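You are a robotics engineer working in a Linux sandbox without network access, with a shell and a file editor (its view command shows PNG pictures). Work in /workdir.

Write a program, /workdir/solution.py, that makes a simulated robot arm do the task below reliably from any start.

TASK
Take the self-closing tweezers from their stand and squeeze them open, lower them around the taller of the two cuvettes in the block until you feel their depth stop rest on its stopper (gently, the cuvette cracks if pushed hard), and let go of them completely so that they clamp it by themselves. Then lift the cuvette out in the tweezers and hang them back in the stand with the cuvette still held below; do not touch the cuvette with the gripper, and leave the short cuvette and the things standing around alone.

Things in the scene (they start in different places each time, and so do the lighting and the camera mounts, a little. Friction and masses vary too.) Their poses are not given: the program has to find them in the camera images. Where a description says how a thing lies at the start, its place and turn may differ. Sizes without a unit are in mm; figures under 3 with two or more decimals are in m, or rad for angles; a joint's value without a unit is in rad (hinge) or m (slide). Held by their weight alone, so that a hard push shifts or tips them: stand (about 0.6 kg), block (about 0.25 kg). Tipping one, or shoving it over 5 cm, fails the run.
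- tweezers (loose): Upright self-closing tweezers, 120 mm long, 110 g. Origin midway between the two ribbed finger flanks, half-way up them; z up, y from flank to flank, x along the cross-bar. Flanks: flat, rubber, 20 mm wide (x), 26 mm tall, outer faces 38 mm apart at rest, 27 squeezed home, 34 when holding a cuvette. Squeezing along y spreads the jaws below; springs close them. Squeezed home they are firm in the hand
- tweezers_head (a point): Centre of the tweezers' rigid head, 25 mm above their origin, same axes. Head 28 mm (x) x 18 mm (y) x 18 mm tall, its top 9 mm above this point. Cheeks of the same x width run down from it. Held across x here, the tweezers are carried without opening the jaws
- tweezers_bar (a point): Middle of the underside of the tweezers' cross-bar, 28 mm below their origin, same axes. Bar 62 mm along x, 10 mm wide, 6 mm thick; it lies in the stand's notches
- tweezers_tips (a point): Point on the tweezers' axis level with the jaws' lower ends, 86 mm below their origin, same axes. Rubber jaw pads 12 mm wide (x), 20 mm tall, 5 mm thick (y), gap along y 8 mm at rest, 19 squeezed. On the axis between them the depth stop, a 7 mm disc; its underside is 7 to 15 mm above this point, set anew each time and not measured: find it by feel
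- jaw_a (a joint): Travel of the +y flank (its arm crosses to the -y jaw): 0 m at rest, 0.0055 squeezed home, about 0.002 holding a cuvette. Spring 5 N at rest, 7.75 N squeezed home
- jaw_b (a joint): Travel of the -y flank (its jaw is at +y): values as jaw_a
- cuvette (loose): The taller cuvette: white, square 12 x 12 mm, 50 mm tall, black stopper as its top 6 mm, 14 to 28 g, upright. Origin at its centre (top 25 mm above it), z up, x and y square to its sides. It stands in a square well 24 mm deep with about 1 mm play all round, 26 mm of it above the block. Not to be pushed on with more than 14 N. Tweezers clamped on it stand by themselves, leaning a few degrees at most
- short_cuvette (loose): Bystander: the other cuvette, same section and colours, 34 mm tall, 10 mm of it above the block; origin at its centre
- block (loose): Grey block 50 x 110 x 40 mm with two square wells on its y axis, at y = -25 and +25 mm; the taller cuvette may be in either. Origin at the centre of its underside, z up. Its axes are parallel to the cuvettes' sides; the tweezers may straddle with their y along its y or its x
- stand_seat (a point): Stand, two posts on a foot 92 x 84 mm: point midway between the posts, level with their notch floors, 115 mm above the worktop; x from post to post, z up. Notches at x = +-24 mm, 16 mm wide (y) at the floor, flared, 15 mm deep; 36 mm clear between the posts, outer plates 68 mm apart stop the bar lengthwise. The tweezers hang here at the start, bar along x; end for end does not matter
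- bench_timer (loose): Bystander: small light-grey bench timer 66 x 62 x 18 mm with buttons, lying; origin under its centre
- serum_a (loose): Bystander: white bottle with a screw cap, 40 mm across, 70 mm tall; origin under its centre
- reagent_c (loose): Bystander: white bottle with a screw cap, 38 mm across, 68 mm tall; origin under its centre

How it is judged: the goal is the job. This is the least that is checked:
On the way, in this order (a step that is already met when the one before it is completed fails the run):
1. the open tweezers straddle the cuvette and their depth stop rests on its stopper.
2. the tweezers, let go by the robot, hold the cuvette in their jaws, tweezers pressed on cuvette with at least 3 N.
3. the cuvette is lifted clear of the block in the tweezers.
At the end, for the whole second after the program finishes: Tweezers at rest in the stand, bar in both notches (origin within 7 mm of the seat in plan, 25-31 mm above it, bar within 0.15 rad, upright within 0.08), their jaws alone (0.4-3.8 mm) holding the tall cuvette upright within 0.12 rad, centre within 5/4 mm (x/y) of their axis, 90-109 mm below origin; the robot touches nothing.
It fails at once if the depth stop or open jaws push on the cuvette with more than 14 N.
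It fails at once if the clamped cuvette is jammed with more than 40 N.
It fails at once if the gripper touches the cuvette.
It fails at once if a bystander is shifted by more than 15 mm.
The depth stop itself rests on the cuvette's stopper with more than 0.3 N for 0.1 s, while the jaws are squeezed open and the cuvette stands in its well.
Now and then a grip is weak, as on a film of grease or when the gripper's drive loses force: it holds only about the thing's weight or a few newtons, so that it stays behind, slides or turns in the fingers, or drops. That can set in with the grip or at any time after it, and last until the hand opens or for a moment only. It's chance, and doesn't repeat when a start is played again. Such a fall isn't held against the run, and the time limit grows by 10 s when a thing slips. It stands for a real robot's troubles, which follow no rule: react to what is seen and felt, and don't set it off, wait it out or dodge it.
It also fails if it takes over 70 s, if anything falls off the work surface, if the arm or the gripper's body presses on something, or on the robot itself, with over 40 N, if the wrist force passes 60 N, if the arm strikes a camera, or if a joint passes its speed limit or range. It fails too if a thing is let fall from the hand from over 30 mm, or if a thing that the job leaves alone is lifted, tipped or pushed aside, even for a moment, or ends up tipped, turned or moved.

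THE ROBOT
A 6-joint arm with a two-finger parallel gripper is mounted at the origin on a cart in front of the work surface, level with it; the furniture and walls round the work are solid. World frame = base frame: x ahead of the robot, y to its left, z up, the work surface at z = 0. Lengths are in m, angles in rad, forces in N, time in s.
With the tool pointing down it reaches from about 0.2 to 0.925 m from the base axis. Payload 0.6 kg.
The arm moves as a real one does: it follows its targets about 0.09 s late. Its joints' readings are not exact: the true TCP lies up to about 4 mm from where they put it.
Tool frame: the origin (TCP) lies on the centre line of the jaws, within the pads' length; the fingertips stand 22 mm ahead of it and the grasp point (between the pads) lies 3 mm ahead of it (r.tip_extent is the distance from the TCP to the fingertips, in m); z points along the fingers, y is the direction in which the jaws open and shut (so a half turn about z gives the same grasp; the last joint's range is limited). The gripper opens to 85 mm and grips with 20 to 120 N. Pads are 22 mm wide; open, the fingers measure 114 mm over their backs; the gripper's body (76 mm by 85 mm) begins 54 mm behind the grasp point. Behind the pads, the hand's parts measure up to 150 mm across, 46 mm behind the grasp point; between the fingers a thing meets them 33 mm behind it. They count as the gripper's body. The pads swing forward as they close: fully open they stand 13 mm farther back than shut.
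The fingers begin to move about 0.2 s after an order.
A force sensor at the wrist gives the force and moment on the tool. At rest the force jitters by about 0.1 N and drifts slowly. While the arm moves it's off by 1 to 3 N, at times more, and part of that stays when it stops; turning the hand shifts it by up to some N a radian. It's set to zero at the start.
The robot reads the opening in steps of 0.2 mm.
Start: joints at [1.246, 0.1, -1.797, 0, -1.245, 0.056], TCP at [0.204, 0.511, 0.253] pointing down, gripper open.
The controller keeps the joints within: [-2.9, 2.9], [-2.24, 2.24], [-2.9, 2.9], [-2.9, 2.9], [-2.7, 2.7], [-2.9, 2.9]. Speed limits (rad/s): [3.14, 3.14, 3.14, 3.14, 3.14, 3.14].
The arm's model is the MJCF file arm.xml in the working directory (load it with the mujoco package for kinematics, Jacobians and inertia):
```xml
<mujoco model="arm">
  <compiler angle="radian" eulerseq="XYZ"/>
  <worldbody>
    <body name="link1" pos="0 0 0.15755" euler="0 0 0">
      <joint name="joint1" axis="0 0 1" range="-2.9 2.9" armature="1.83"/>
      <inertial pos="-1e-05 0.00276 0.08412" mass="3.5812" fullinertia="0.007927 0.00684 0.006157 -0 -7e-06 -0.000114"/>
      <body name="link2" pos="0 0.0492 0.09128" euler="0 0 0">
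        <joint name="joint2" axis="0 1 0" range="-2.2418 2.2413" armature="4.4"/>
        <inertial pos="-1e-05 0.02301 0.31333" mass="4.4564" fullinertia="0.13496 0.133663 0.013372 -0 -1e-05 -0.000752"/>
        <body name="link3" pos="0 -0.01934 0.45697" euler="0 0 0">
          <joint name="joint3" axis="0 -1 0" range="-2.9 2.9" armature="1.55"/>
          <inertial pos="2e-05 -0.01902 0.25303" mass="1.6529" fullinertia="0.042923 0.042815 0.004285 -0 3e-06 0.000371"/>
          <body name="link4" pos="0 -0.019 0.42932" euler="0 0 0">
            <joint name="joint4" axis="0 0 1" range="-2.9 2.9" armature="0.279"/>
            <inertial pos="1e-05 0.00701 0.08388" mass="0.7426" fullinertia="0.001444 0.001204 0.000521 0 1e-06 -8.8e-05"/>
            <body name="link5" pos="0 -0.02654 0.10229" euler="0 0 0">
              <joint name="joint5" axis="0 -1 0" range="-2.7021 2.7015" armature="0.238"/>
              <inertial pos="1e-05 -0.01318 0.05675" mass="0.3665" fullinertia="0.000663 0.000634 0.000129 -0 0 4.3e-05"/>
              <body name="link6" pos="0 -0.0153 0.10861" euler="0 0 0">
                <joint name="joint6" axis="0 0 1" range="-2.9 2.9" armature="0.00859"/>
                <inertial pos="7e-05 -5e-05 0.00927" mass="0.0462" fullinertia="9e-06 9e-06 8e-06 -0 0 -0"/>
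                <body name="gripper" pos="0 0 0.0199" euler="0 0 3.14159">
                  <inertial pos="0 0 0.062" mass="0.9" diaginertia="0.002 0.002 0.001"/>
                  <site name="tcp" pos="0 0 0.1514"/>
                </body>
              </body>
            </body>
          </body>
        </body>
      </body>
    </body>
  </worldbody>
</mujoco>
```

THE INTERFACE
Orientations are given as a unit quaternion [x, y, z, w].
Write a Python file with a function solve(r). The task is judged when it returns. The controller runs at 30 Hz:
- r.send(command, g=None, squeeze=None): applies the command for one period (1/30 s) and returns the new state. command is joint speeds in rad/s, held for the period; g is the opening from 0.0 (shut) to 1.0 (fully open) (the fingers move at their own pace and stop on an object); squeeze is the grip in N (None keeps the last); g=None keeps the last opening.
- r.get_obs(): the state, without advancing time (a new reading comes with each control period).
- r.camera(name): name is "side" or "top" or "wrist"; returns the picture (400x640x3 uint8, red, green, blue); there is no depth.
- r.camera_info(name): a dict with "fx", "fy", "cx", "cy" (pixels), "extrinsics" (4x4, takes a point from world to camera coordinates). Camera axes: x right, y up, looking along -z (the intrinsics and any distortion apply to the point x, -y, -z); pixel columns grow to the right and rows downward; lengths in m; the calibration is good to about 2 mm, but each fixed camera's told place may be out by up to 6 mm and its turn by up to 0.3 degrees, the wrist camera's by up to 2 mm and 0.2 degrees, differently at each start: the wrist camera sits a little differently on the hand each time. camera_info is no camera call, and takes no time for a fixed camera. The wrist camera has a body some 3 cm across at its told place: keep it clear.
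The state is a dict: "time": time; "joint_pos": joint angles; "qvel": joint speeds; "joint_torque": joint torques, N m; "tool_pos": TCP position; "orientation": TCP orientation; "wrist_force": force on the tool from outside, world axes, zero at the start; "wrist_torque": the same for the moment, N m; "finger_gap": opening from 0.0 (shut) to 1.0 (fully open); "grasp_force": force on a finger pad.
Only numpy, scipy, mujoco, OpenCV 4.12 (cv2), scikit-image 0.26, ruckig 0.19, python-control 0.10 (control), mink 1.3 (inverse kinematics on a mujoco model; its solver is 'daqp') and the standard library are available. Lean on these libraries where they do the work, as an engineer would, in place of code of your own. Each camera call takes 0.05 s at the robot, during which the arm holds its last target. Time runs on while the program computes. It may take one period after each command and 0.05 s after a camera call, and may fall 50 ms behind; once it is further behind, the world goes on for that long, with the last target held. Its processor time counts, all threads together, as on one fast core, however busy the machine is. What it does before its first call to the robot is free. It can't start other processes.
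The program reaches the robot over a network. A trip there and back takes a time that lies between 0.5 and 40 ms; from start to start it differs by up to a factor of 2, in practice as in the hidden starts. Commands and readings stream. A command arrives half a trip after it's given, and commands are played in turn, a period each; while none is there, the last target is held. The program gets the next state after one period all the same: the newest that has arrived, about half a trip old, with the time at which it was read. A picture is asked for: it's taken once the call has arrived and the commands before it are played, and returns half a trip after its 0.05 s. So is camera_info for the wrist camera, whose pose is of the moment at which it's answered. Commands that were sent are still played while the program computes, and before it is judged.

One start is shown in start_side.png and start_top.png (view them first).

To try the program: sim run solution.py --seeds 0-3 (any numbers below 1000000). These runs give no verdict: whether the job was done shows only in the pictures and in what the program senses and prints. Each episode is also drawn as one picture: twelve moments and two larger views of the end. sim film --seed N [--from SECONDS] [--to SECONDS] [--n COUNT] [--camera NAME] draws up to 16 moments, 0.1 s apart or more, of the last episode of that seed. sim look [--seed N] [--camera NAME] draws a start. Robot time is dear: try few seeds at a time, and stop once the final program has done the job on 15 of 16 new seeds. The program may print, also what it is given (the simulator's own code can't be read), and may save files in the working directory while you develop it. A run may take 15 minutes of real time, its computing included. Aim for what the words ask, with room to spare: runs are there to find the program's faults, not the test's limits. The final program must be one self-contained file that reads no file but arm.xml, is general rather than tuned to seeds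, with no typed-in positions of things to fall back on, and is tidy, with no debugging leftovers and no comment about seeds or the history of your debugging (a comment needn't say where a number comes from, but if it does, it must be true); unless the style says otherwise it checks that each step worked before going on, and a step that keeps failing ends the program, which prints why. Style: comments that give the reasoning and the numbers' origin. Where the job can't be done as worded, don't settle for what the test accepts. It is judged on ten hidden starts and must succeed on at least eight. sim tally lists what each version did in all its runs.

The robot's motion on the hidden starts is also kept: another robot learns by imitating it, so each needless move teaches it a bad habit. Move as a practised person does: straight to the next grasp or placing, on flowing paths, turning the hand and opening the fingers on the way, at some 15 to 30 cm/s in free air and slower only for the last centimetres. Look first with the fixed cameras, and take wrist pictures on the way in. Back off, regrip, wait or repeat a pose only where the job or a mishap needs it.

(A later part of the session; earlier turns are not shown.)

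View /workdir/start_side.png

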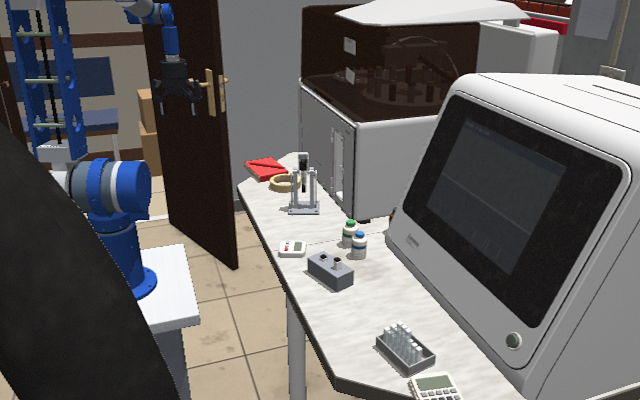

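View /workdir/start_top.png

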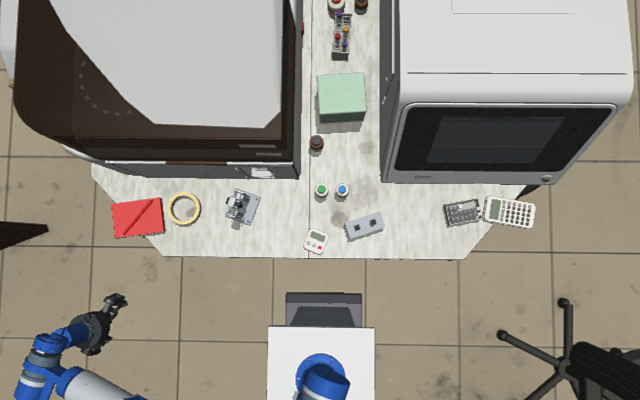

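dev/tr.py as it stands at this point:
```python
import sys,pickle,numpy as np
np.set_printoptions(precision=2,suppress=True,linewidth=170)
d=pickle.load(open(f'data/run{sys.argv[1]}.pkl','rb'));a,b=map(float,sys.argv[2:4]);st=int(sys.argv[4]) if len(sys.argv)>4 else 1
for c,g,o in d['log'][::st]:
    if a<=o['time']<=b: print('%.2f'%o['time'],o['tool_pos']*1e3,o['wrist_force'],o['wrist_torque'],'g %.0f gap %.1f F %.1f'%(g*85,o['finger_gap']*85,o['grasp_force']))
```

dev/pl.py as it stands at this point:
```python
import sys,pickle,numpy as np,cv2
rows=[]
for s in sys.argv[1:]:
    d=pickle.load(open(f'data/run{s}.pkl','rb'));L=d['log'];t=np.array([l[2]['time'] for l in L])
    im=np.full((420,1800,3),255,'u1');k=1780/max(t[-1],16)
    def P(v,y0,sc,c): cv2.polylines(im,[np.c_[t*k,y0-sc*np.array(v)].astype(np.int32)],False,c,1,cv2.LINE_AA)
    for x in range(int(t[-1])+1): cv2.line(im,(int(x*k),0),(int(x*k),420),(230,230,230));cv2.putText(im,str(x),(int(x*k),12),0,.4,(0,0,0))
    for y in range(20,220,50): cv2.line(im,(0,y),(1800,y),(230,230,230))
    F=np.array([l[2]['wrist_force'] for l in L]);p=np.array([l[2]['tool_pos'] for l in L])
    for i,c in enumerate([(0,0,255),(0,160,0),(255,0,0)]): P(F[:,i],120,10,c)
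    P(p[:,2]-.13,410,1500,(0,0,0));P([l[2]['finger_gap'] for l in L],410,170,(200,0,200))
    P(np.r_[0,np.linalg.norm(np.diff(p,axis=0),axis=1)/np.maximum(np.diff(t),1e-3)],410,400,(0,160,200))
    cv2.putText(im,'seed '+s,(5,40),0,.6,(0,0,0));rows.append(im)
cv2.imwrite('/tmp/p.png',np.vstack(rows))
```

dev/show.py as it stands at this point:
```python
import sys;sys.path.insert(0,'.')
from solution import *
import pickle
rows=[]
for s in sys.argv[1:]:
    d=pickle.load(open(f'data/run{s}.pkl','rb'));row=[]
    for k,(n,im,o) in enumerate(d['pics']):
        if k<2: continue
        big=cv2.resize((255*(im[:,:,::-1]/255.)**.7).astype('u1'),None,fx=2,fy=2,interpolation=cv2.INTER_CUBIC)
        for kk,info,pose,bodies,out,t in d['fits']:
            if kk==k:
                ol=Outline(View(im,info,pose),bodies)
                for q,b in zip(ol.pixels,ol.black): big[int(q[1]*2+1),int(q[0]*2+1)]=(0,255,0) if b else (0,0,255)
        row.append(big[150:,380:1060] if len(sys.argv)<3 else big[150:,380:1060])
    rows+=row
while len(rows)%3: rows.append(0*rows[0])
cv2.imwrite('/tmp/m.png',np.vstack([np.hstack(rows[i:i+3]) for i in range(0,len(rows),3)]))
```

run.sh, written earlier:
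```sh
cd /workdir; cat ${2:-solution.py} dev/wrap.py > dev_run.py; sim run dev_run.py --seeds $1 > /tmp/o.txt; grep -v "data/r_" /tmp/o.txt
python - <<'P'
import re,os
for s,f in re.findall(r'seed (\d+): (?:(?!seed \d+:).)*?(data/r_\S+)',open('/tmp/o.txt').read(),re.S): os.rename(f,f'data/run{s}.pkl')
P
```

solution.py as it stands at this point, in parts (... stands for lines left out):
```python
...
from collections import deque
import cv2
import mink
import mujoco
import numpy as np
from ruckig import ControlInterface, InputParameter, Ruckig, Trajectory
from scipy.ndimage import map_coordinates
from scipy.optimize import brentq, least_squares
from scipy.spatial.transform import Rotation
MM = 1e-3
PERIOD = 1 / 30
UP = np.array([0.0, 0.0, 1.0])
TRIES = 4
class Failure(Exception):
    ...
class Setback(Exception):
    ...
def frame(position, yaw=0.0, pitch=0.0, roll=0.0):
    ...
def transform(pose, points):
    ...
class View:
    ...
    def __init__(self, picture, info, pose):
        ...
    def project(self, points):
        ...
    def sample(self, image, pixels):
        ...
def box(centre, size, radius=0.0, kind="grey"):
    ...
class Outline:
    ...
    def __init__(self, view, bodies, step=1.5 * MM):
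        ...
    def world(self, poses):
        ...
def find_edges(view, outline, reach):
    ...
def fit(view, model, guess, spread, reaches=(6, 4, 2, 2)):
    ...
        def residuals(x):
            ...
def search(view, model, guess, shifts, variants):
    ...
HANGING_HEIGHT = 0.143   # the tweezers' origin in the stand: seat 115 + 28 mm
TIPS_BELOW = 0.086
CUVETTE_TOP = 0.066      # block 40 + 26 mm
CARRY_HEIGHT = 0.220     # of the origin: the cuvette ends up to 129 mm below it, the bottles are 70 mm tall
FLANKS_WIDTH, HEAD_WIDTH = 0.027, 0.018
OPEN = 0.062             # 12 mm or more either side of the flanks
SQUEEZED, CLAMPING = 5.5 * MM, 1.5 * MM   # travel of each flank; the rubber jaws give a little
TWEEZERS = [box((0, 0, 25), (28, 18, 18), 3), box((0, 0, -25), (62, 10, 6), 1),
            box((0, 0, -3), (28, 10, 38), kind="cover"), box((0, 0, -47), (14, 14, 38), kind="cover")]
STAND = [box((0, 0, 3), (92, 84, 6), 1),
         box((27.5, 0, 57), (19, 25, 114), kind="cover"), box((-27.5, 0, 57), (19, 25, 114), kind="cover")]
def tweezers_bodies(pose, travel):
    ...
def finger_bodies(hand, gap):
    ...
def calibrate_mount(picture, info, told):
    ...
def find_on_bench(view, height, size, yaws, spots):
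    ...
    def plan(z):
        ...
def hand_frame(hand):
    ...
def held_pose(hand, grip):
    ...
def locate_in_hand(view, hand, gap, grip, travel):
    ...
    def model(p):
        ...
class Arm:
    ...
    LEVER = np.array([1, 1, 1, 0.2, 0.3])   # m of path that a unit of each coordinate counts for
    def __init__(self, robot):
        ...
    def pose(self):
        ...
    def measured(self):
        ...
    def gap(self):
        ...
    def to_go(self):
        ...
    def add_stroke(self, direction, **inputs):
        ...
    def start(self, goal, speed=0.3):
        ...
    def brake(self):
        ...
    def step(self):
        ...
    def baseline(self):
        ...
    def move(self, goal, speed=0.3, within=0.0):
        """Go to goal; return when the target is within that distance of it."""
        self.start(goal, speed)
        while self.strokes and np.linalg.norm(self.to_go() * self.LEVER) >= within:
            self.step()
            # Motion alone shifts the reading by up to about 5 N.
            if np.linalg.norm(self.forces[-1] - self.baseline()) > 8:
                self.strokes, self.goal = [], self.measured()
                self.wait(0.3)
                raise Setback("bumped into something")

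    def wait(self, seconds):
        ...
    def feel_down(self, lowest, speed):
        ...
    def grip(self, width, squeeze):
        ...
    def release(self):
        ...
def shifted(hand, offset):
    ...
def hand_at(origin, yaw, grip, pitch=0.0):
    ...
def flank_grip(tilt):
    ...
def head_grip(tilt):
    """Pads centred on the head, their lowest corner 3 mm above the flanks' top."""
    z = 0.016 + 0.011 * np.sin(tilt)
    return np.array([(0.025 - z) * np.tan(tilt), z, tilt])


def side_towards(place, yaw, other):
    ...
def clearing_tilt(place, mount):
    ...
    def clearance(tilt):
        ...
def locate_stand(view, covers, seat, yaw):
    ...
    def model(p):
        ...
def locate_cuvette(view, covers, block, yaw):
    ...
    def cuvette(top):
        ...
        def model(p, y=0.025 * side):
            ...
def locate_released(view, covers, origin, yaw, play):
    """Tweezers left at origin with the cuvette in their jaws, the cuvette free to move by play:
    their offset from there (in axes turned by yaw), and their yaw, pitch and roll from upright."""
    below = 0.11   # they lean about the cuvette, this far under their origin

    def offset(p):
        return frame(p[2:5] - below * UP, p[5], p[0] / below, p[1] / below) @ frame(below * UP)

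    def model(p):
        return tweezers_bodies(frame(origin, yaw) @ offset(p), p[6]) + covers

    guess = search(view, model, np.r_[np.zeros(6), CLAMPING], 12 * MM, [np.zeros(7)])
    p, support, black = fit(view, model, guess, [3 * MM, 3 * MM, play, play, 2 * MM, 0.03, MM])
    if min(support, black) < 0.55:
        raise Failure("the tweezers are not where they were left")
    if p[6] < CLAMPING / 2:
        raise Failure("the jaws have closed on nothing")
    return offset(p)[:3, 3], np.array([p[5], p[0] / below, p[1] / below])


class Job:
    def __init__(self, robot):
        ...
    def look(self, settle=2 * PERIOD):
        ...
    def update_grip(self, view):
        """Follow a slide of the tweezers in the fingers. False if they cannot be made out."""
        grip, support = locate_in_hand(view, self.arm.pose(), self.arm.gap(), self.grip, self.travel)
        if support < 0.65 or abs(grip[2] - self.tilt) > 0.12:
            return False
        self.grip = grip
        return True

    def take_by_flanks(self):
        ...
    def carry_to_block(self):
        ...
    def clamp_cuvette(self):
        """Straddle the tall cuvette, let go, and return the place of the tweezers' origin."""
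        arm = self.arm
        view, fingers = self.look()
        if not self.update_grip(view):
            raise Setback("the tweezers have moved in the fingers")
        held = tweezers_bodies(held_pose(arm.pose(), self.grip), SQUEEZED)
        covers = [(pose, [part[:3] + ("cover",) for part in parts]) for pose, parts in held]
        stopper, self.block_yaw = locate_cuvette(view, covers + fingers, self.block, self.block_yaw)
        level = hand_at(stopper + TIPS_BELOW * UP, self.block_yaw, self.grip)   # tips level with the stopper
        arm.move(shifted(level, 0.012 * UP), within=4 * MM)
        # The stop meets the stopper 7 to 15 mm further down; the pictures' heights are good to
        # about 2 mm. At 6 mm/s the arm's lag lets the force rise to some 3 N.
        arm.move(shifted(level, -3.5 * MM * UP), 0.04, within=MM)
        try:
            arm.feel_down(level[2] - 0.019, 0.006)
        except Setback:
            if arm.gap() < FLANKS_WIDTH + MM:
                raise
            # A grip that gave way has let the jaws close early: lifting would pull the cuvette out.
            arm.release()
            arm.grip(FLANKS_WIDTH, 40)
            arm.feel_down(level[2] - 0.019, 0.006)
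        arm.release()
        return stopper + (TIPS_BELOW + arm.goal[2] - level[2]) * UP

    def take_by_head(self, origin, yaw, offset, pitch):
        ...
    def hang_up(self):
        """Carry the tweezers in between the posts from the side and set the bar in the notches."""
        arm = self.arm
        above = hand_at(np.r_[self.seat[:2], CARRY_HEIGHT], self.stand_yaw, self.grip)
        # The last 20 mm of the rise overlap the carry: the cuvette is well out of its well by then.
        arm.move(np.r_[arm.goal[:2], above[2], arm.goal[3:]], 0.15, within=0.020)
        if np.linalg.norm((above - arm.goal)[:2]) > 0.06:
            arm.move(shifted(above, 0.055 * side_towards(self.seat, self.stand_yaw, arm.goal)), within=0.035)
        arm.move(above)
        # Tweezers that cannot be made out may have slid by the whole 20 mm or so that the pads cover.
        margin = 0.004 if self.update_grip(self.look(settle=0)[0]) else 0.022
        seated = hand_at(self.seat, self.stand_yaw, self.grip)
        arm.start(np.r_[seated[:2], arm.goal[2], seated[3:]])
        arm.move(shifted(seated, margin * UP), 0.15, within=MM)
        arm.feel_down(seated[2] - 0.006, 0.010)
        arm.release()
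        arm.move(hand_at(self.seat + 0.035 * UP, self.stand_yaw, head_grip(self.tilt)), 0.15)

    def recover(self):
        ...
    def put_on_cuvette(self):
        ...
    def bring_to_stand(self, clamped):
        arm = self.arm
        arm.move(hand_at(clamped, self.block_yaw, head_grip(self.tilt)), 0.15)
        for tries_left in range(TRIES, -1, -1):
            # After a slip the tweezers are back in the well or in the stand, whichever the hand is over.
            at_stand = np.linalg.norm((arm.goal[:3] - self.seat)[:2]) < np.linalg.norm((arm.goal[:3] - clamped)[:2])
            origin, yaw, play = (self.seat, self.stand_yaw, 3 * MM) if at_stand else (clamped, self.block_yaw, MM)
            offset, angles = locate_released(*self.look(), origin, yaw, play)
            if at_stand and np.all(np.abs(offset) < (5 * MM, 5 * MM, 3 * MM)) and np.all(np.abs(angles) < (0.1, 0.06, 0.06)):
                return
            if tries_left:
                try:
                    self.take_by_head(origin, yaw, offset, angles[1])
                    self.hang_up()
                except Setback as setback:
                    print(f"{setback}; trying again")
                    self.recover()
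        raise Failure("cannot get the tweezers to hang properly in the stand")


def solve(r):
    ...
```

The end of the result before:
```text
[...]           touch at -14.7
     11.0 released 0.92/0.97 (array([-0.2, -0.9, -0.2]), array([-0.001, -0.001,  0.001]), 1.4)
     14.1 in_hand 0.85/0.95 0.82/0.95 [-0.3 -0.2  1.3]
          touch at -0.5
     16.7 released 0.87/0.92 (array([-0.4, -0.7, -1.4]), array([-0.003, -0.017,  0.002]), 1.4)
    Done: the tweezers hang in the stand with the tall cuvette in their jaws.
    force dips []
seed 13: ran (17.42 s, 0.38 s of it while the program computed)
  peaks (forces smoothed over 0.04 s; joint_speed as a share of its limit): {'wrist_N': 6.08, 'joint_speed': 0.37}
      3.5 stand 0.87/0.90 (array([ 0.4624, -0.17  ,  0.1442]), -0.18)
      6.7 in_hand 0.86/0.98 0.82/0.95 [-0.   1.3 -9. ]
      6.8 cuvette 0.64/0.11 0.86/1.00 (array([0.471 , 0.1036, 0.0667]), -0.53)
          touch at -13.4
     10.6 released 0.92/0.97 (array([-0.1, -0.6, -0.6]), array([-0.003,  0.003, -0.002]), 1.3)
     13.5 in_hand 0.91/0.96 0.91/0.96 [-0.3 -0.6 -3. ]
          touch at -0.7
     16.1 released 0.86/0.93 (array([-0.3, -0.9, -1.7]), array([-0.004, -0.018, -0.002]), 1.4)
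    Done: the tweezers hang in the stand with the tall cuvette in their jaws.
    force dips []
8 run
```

```bash
cd /workdir; python dev/tr.py 11 9.5 11.2; python dev/pl.py 8 11; python dev/show.py 11
```

View /tmp/p.png

```text
9.51 [ 433.16 -192.27  181.39] [-0.35  0.6   0.07] [-0.01 -0.01 -0.01] g 62 gap 62.0 F 0.0
9.54 [ 433.04 -192.24  181.54] [-0.71  0.64 -0.11] [-0.01 -0.02  0.01] g 62 gap 62.0 F 0.0
9.57 [ 432.97 -192.19  181.53] [-0.79  0.58 -0.24] [-0.    0.01  0.01] g 62 gap 62.0 F 0.0
9.66 [ 432.91 -192.23  181.55] [-0.44  0.63  0.11] [-0.01  0.    0.02] g 0 gap 62.0 F 0.0
9.69 [ 432.89 -192.21  181.52] [-0.74  0.67  0.01] [-0.01  0.02 -0.  ] g 0 gap 62.0 F 0.0
9.72 [ 432.91 -192.22  181.53] [-0.56  0.65  0.13] [-0.02 -0.01  0.01] g 0 gap 62.0 F 0.0
9.76 [ 432.84 -192.18  181.43] [-0.69  0.84  0.2 ] [-0.    0.01  0.02] g 0 gap 62.0 F 0.0
9.79 [ 432.7  -192.11  181.14] [-0.61  0.52  0.3 ] [-0.01  0.    0.01] g 0 gap 62.0 F 0.0
9.82 [ 432.57 -192.04  180.74] [-0.49  0.58 -0.12] [-0.01  0.02  0.  ] g 0 gap 62.0 F 0.0
9.86 [ 432.41 -191.94  180.31] [-0.83  0.73  0.33] [-0.01  0.01  0.02] g 0 gap 58.5 F 0.0
9.89 [ 432.21 -191.85  179.95] [-1.31  0.44  0.16] [-0.01 -0.    0.02] g 0 gap 53.8 F 0.0
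9.93 [ 432.03 -191.79  179.68] [-1.16  0.47  0.36] [ 0.   -0.01  0.02] g 0 gap 48.8 F 0.0
9.96 [ 432.   -191.76  179.57] [-0.96  0.72  0.4 ] [-0.01  0.    0.  ] g 0 gap 43.9 F 0.0
9.99 [ 431.99 -191.76  179.52] [-1.05  0.73  0.15] [ 0.   -0.    0.03] g 0 gap 39.0 F 0.0
10.03 [ 432.02 -191.77  179.51] [-1.    0.64  0.26] [-0.01  0.    0.  ] g 0 gap 33.9 F 0.0
10.06 [ 432.03 -191.85  179.56] [-1.71 -0.11  4.02] [-0.16  0.15 -0.  ] g 0 gap 28.9 F 1.9
10.09 [ 432.18 -192.02  179.74] [-0.47  0.71  5.79] [-0.17  0.1   0.01] g 0 gap 24.0 F 3.0
10.12 [ 432.15 -192.05  179.7 ] [-1.02  1.45  2.17] [0.02 0.02 0.01] g 0 gap 18.9 F 0.9
10.16 [ 432.34 -192.09  179.87] [-0.05  1.34  5.92] [ 0.18 -0.07  0.01] g 0 gap 16.7 F 62.0
10.19 [ 432.38 -192.08  179.87] [-0.28  1.17  4.97] [ 0.17 -0.02 -0.01] g 0 gap 16.7 F 62.2
10.22 [ 432.37 -192.07  179.88] [-0.43  1.03  5.29] [ 0.17 -0.01  0.  ] g 0 gap 16.7 F 62.2
10.26 [ 432.38 -192.07  179.88] [-0.51  1.22  5.44] [0.16 0.   0.01] g 0 gap 16.7 F 62.2
10.29 [ 432.39 -192.06  179.89] [-0.53  1.04  5.49] [ 0.18  0.   -0.  ] g 0 gap 16.7 F 62.2
10.32 [ 432.39 -192.04  179.88] [-0.6   1.17  5.43] [ 0.16 -0.    0.01] g 0 gap 16.7 F 62.2
10.36 [ 432.31 -192.02  179.88] [-0.29  0.95  4.99] [ 0.13 -0.05  0.  ] g 0 gap 16.7 F 62.2
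10.39 [ 432.04 -191.92  179.96] [0.23 0.86 0.12] [ 0.1  -0.18 -0.  ] g 0 gap 16.7 F 61.5
10.43 [ 431.37 -191.67  180.24] [-0.31  0.9  -1.77] [-0.01 -0.02  0.01] g 0 gap 16.7 F 61.3
10.46 [ 430.77 -191.46  181.39] [ 0.13  0.84 -2.6 ] [-0.15 -0.21  0.  ] g 0 gap 16.7 F 61.2
10.49 [ 430.46 -191.35  183.55] [-0.25  1.11 -1.14] [-0.04 -0.03 -0.  ] g 0 gap 16.7 F 61.2
10.53 [ 430.74 -191.43  185.03] [0.33 1.01 1.05] [-0.02 -0.01  0.02] g 0 gap 16.7 F 61.3
10.56 [ 431.13 -191.54  184.46] [-0.15  0.76 -0.84] [-0.    0.03  0.  ] g 0 gap 16.7 F 61.2
10.59 [ 431.44 -191.52  183.43] [-0.09  0.21 -1.22] [-0.02 -0.04  0.  ] g 0 gap 16.7 F 61.2
10.62 [ 431.27 -191.34  182.45] [-0.36  0.32 -1.11] [-0.01 -0.01  0.  ] g 0 gap 16.7 F 61.2
10.66 [ 430.88 -191.18  181.78] [-0.79  0.72 -1.2 ] [0.01 0.01 0.  ] g 0 gap 16.7 F 61.2
10.69 [ 430.69 -191.1   181.45] [-0.42  0.59 -1.11] [-0.03 -0.05  0.  ] g 0 gap 16.7 F 61.2
10.72 [ 430.68 -191.1   181.39] [-0.25  0.27 -1.23] [-0.04 -0.06  0.  ] g 0 gap 16.7 F 61.2
10.76 [ 430.72 -191.1   181.36] [-0.28  0.36 -1.07] [-0.04 -0.04 -0.  ] g 0 gap 16.7 F 61.2
10.79 [ 430.73 -191.11  181.36] [-0.19  0.33 -1.14] [-0.03 -0.05 -0.  ] g 0 gap 16.7 F 61.2
10.82 [ 430.72 -191.14  181.37] [-0.22  0.39 -0.97] [-0.02 -0.03  0.  ] g 0 gap 16.7 F 61.2
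10.86 [ 430.69 -191.19  181.36] [-0.19  0.26 -1.13] [-0.02 -0.05 -0.  ] g 0 gap 16.7 F 61.2
10.89 [ 430.67 -191.15  181.36] [-0.22  0.22 -1.2 ] [-0.03 -0.06  0.01] g 0 gap 16.7 F 61.2
10.93 [ 430.52 -191.13  181.54] [-0.13  0.21 -1.85] [-0.06 -0.1   0.01] g 0 gap 16.7 F 61.2
10.96 [ 430.31 -191.09  182.31] [ 0.68  0.2  -2.15] [-0.11 -0.2   0.01] g 0 gap 16.7 F 61.2
10.99 [ 430.16 -191.08  183.95] [ 0.59  0.69 -2.44] [-0.11 -0.17  0.  ] g 0 gap 16.7 F 61.2
11.03 [ 429.98 -191.08  186.55] [ 0.31  0.37 -2.68] [-0.1  -0.16 -0.  ] g 0 gap 16.7 F 61.2
11.06 [ 429.95 -191.1   190.11] [-0.09  0.09 -1.82] [-0.09 -0.17  0.02] g 0 gap 16.7 F 61.2
11.09 [ 430.04 -191.16  194.5 ] [-0.78 -0.58 -1.83] [-0.07 -0.13  0.01] g 0 gap 16.7 F 61.2
11.12 [ 430.18 -191.25  199.4 ] [-0.83  0.36 -2.1 ] [-0.05 -0.06  0.01] g 0 gap 16.7 F 61.2
11.16 [ 430.36 -191.32  204.64] [-0.73  2.47 -1.32] [-0.01 -0.02  0.  ] g 0 gap 16.7 F 61.2
11.19 [ 430.54 -191.4   210.03] [-0.83  0.9  -1.12] [ 0.   -0.    0.01] g 0 gap 16.7 F 61.2
```

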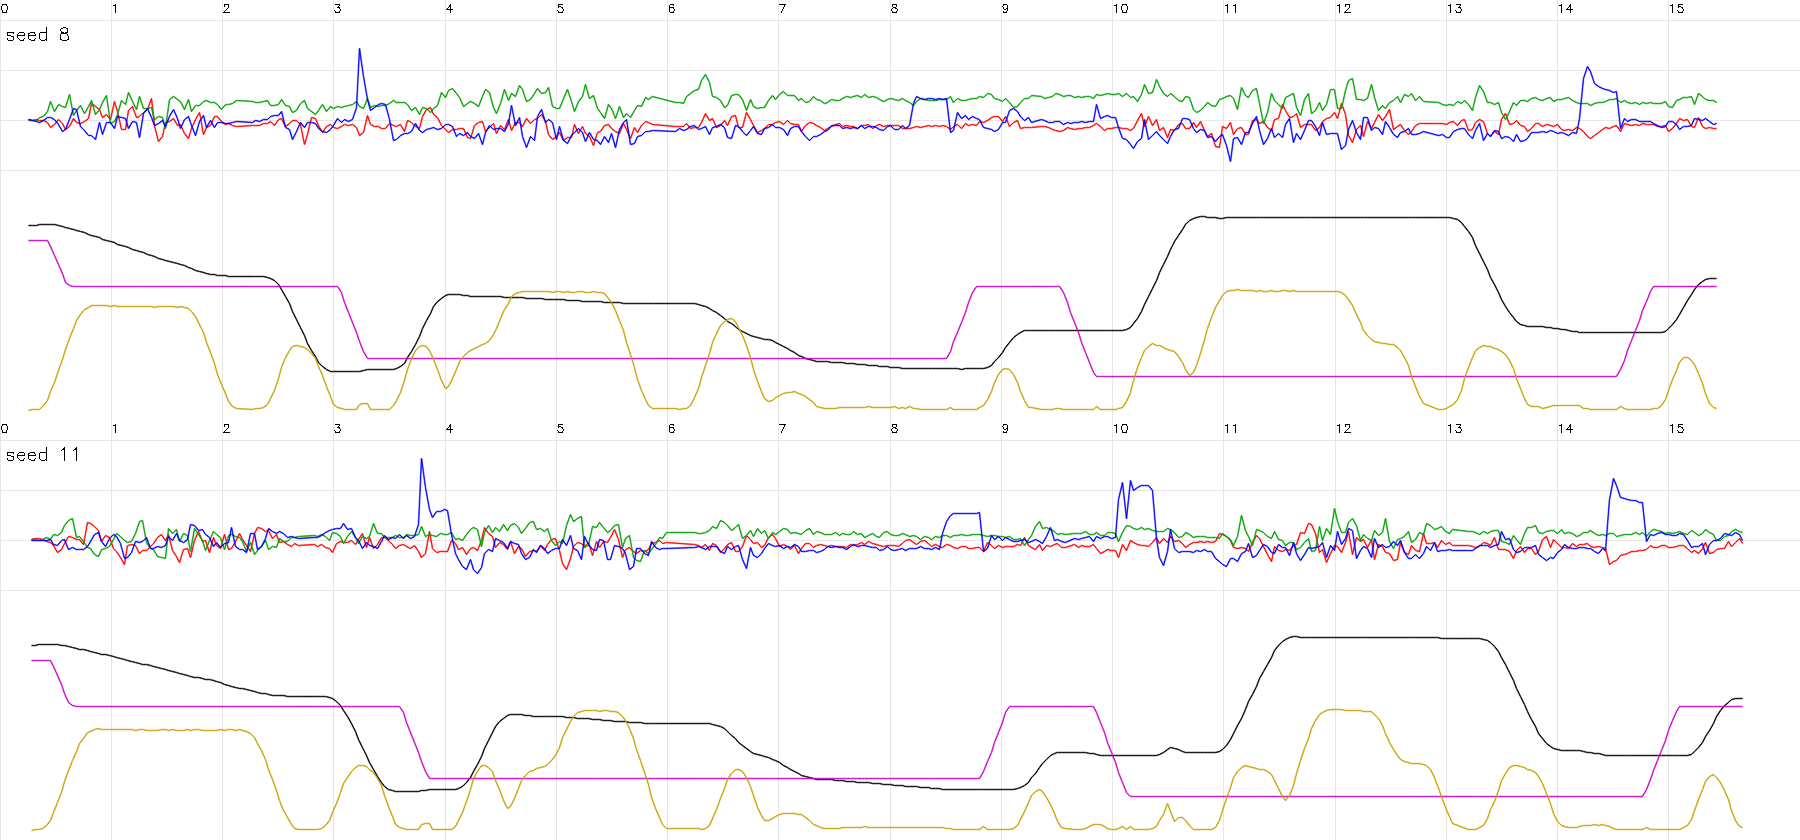

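```bash
cd /workdir; python - <<'E'
s=open('solution.py').read()
def rep(a,b):
    global s
    assert a in s,a
    s=s.replace(a,b)
rep('''            if np.linalg.norm(self.forces[-1] - self.baseline()) > 8:''','''            if min(np.linalg.norm(self.forces[-1]), np.linalg.norm(self.forces[-1] - self.baseline())) > 8:''')
rep('''        self.grip = grip
        return True''','''        # The picture is good to about 1 mm across and 3 mm in depth; the grip as taken is better known.
        before, now = (transform(held_pose(np.eye(4), g), -TIPS_BELOW * UP) for g in (self.grip, grip))
        across, _, down = np.abs((now - before) @ held_pose(np.eye(4), grip)[:3, :3])
        if across > 1.5 * MM or down > 3.5 * MM:
            self.grip = grip
        return True''')
rep("[3 * MM, 3 * MM, play, play, 2 * MM, 0.03, MM]","[3 * MM, 3 * MM, *play, 0.03, MM]")
rep("the cuvette free to move by play:","the cuvette's place known to play:")
rep('''            origin, yaw, play = (self.seat, self.stand_yaw, 3 * MM) if at_stand else (clamped, self.block_yaw, MM)
            offset, angles = locate_released(*self.look(), origin, yaw, play)
            if at_stand and np.all(np.abs(offset) < (5 * MM, 5 * MM, 3 * MM)) and np.all(np.abs(angles) < (0.1, 0.06, 0.06)):
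                return''','''            origin, yaw = (self.seat, self.stand_yaw) if at_stand else (clamped, self.block_yaw)
            play = (3 * MM, 3 * MM, MM) if at_stand else (MM, MM, 0.2 * MM)   # at the block the height was felt
            offset, angles = locate_released(*self.look(), origin, yaw, play)
            if at_stand and np.all(np.abs(offset) < 4.5 * MM) and np.all(np.abs(angles) < (0.1, 0.06, 0.06)):
                return''')
rep("-3.5 * MM * UP","-3 * MM * UP")
rep("margin = 0.004 if","margin = 0.005 if")
rep("z = 0.016 + 0.011","z = 0.0165 + 0.011")
rep("lowest corner 3 mm above","lowest corner 3.5 mm above")
open('solution.py','w').write(s)
E
cat > dev/inj.py <<'E'

# ---- fault injection (development only) ----
def _send(s,c,g=None,squeeze=None):
    st=s.__dict__.setdefault('st',dict(n=0,last=1,z0=None,k=0,on=False,done=False,gap=None,y0=0))
    o=s.r.get_obs();z=o['tool_pos'][2]
    if g==0 and st['last']>0: st['n']+=1;st['k']=0;st['z0']=None
    st['last']=g;st['k']+=1
    if g==0 and st['k']==16: st['z0']=z;st['y0']=o['tool_pos'][1];st['gap']=o['finger_gap']
    fake=False;G=g
    if st['n']==GRIP and g==0 and not st['done']:
        wide=(39 if GRIP==1 else 19.5)/85
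        if KIND=='behind':
            if st['k']>=12 and (st['z0'] is None or z-st['z0']<(.004 if GRIP==1 else .003)): G=wide
            if st['z0'] is not None and z-st['z0']>(.025 if GRIP==1 else .019): st['done']=True
            fake=st['gap'] is not None and not st['done']
        elif st['z0'] is not None and (st['on'] or (abs(o['tool_pos'][1]-st['y0'])>.06 if KIND!='late' else z-st['z0']<.03 and abs(o['tool_pos'][1]-st['y0'])>.1)):
            st['on']=st['on']+1
            if KIND=='yield': G=36/85
            else:
                if st['on']<=TICKS: G=wide
                fake=st['on']<=TICKS+10;st['done']=not fake
    o=s.r.send(c,G,squeeze);s.log.append((np.array(c),g,o))
    return dict(o,finger_gap=st['gap']) if fake else o
_Proxy.send=_send
E
cat > dev/inj.sh <<'E'
cd /workdir; echo "== $*"; (cat dev/wrap.py dev/inj.py; echo "GRIP=$2;KIND='$3';TICKS=${4:-0}") > /tmp/wrap.py; sed 's#dev/wrap.py#/tmp/wrap.py#' dev/run.sh > /tmp/run.sh; bash /tmp/run.sh $1
E
bash dev/inj.sh 11 1 behind; bash dev/inj.sh 6 2 behind; bash dev/inj.sh 7 1 yield; bash dev/inj.sh 4 1 slide 4;  bash dev/inj.sh 9 2 slide 1; python dev/pl.py 11 6 7 4 9
```

View /tmp/p.png

```text
== 11 1 behind
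seed 11: ran (19.4 s, 0.41 s of it while the program computed)
  peaks (forces smoothed over 0.04 s; joint_speed as a share of its limit): {'wrist_N': 7.26, 'joint_speed': 0.21}
      2.8 stand 0.86/0.97 (array([0.4695, 0.1253, 0.1441]), -0.37)
    the tweezers slipped; trying again
      5.9 stand 0.90/0.99 (array([0.469 , 0.1253, 0.1437]), -0.37)
      9.3 in_hand 0.84/0.97 0.73/0.95 [ 0.1  1.8 -6.2]
      9.3 cuvette 0.80/1.00 0.59/0.18 (array([ 0.4327, -0.1922,  0.0675]), -0.52)
          touch at -8.7
     12.5 released 0.85/0.92 (array([ 0.9,  2.5, -0.1]), array([ 0.006,  0.001, -0.028]), 1.4)
     15.5 in_hand 0.87/0.94 0.89/0.96 [  0.6   0.9 -11. ]
          touch at 0.5
     18.1 released 0.85/0.89 (array([-0.3, -0.9, -0.4]), array([ 0.002, -0.014, -0.002]), 1.4)
    Done: the tweezers hang in the stand with the tall cuvette in their jaws.
    force dips [(3.96, 7)]
1 run
== 6 2 behind
seed 6: ran (16.9 s, 0.37 s of it while the program computed)
  peaks (forces smoothed over 0.04 s; joint_speed as a share of its limit): {'wrist_N': 6.76, 'joint_speed': 0.22}
      2.5 stand 0.91/0.99 (array([0.4419, 0.1914, 0.1441]), -0.09)
      6.0 in_hand 0.79/0.84 0.80/0.84 [-0.4  0.6 -1.7]
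      6.0 cuvette 0.81/1.00 0.60/0.00 (array([ 0.4373, -0.1846,  0.067 ]), -0.08)
          touch at -7.1
      9.0 released 0.91/0.96 (array([ 0.1,  0.9, -0.1]), array([ 0.004, -0.002, -0.009]), 1.5)
    poor grip: 25.7 mm, 0 N; trying again
      9.8 released 0.87/0.96 (array([ 0.8, -0.9, -0.2]), array([0.008, 0.002, 0.006]), 1.5)
     13.0 in_hand 0.88/0.95 0.88/0.95 [-0.2  0.3  0.7]
          touch at 0.1
     15.6 released 0.89/0.87 (array([-0.6, -0.7, -1.6]), array([-0.004,  0.004, -0.001]), 1.3)
    Done: the tweezers hang in the stand with the tall cuvette in their jaws.
    force dips []
1 run
== 7 1 yield
seed 7: ran (23.32 s, 0.47 s of it while the program computed)
  peaks (forces smoothed over 0.04 s; joint_speed as a share of its limit): {'wrist_N': 7.46, 'joint_speed': 0.23}
      3.2 stand 0.93/0.97 (array([ 0.4393, -0.0824,  0.1444]), -0.21)
    the grip gave way; trying again
      7.8 in_hand 0.68/0.61 0.68/0.61 [-0.   0.5 -2.8]
          touch at -0.3
     10.7 stand 0.92/0.97 (array([ 0.4393, -0.0824,  0.1442]), -0.21)
     13.8 in_hand 0.79/0.97 0.79/0.97 [-0.1  1.6 -1. ]
     13.9 cuvette 0.69/0.09 0.82/1.00 (array([0.4562, 0.1512, 0.0667]), 0.01)
          touch at -6.9
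     16.7 released 0.90/0.89 (array([ 0. ,  3.2, -0.2]), array([ 0.008, -0.001, -0.032]), 1.4)
     19.4 in_hand 0.87/0.89 0.88/0.89 [-0.4  0.7  2.9]
          touch at 0.5
     22.0 released 0.92/0.95 (array([ 0. , -0.6, -0.8]), array([ 0.002, -0.002, -0.003]), 1.3)
    Done: the tweezers hang in the stand with the tall cuvette in their jaws.
    force dips [(5.7, 7)]
1 run
== 4 1 slide 4
seed 4: ran (17.35 s, 0.37 s of it while the program computed)
  peaks (forces smoothed over 0.04 s; joint_speed as a share of its limit): {'wrist_N': 5.17, 'joint_speed': 0.43}
      2.7 stand 0.90/0.93 (array([0.5198, 0.1923, 0.1436]), -0.33)
      5.9 in_hand 0.53/0.56 0.85/0.98 [ 0.2 15.6 -2.9]
      6.0 cuvette 0.86/1.00 0.64/0.20 (array([ 0.4905, -0.0852,  0.0673]), -0.01)
          touch at -16.5
     10.4 released 0.90/0.87 (array([-0.2,  0.1,  0.2]), array([ 0.006, -0.001, -0.003]), 1.4)
     13.3 in_hand 0.82/0.82 0.79/0.79 [ 0.1 -1.2  2.5]
          touch at -0.9
     16.0 released 0.84/0.91 (array([-0.5, -1. , -0.2]), array([ 0.007, -0.004, -0.006]), 1.5)
    Done: the tweezers hang in the stand with the tall cuvette in their jaws.
    force dips [(5.19, 7)]
1 run
== 9 2 slide 1
seed 9: ran (17.73 s, 0.38 s of it while the program computed)
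  peaks (forces smoothed over 0.04 s; joint_speed as a share of its limit): {'wrist_N': 6.23, 'joint_speed': 0.23}
      3.3 stand 0.85/0.90 (array([ 0.4858, -0.1396,  0.1442]), 0.23)
      6.7 in_hand 0.85/0.97 0.85/0.97 [ 0.   1.1 -6.8]
      6.8 cuvette 0.85/1.00 0.63/0.00 (array([0.4317, 0.2236, 0.0667]), 0.41)
          touch at -12.2
     10.7 released 0.82/0.93 (array([-0.3, -0.3, -0.2]), array([ 0.003, -0.003, -0.007]), 1.5)
     13.8 in_hand 0.66/0.76 0.85/0.90 [ 0.3  6.4 -2. ]
          touch at -0.3
     16.4 released 0.89/0.97 (array([-0.5, -0.8, -0.8]), array([ 0.002, -0.012, -0.003]), 1.4)
    Done: the tweezers hang in the stand with the tall cuvette in their jaws.
    force dips [(12.62, 0)]
1 run
```

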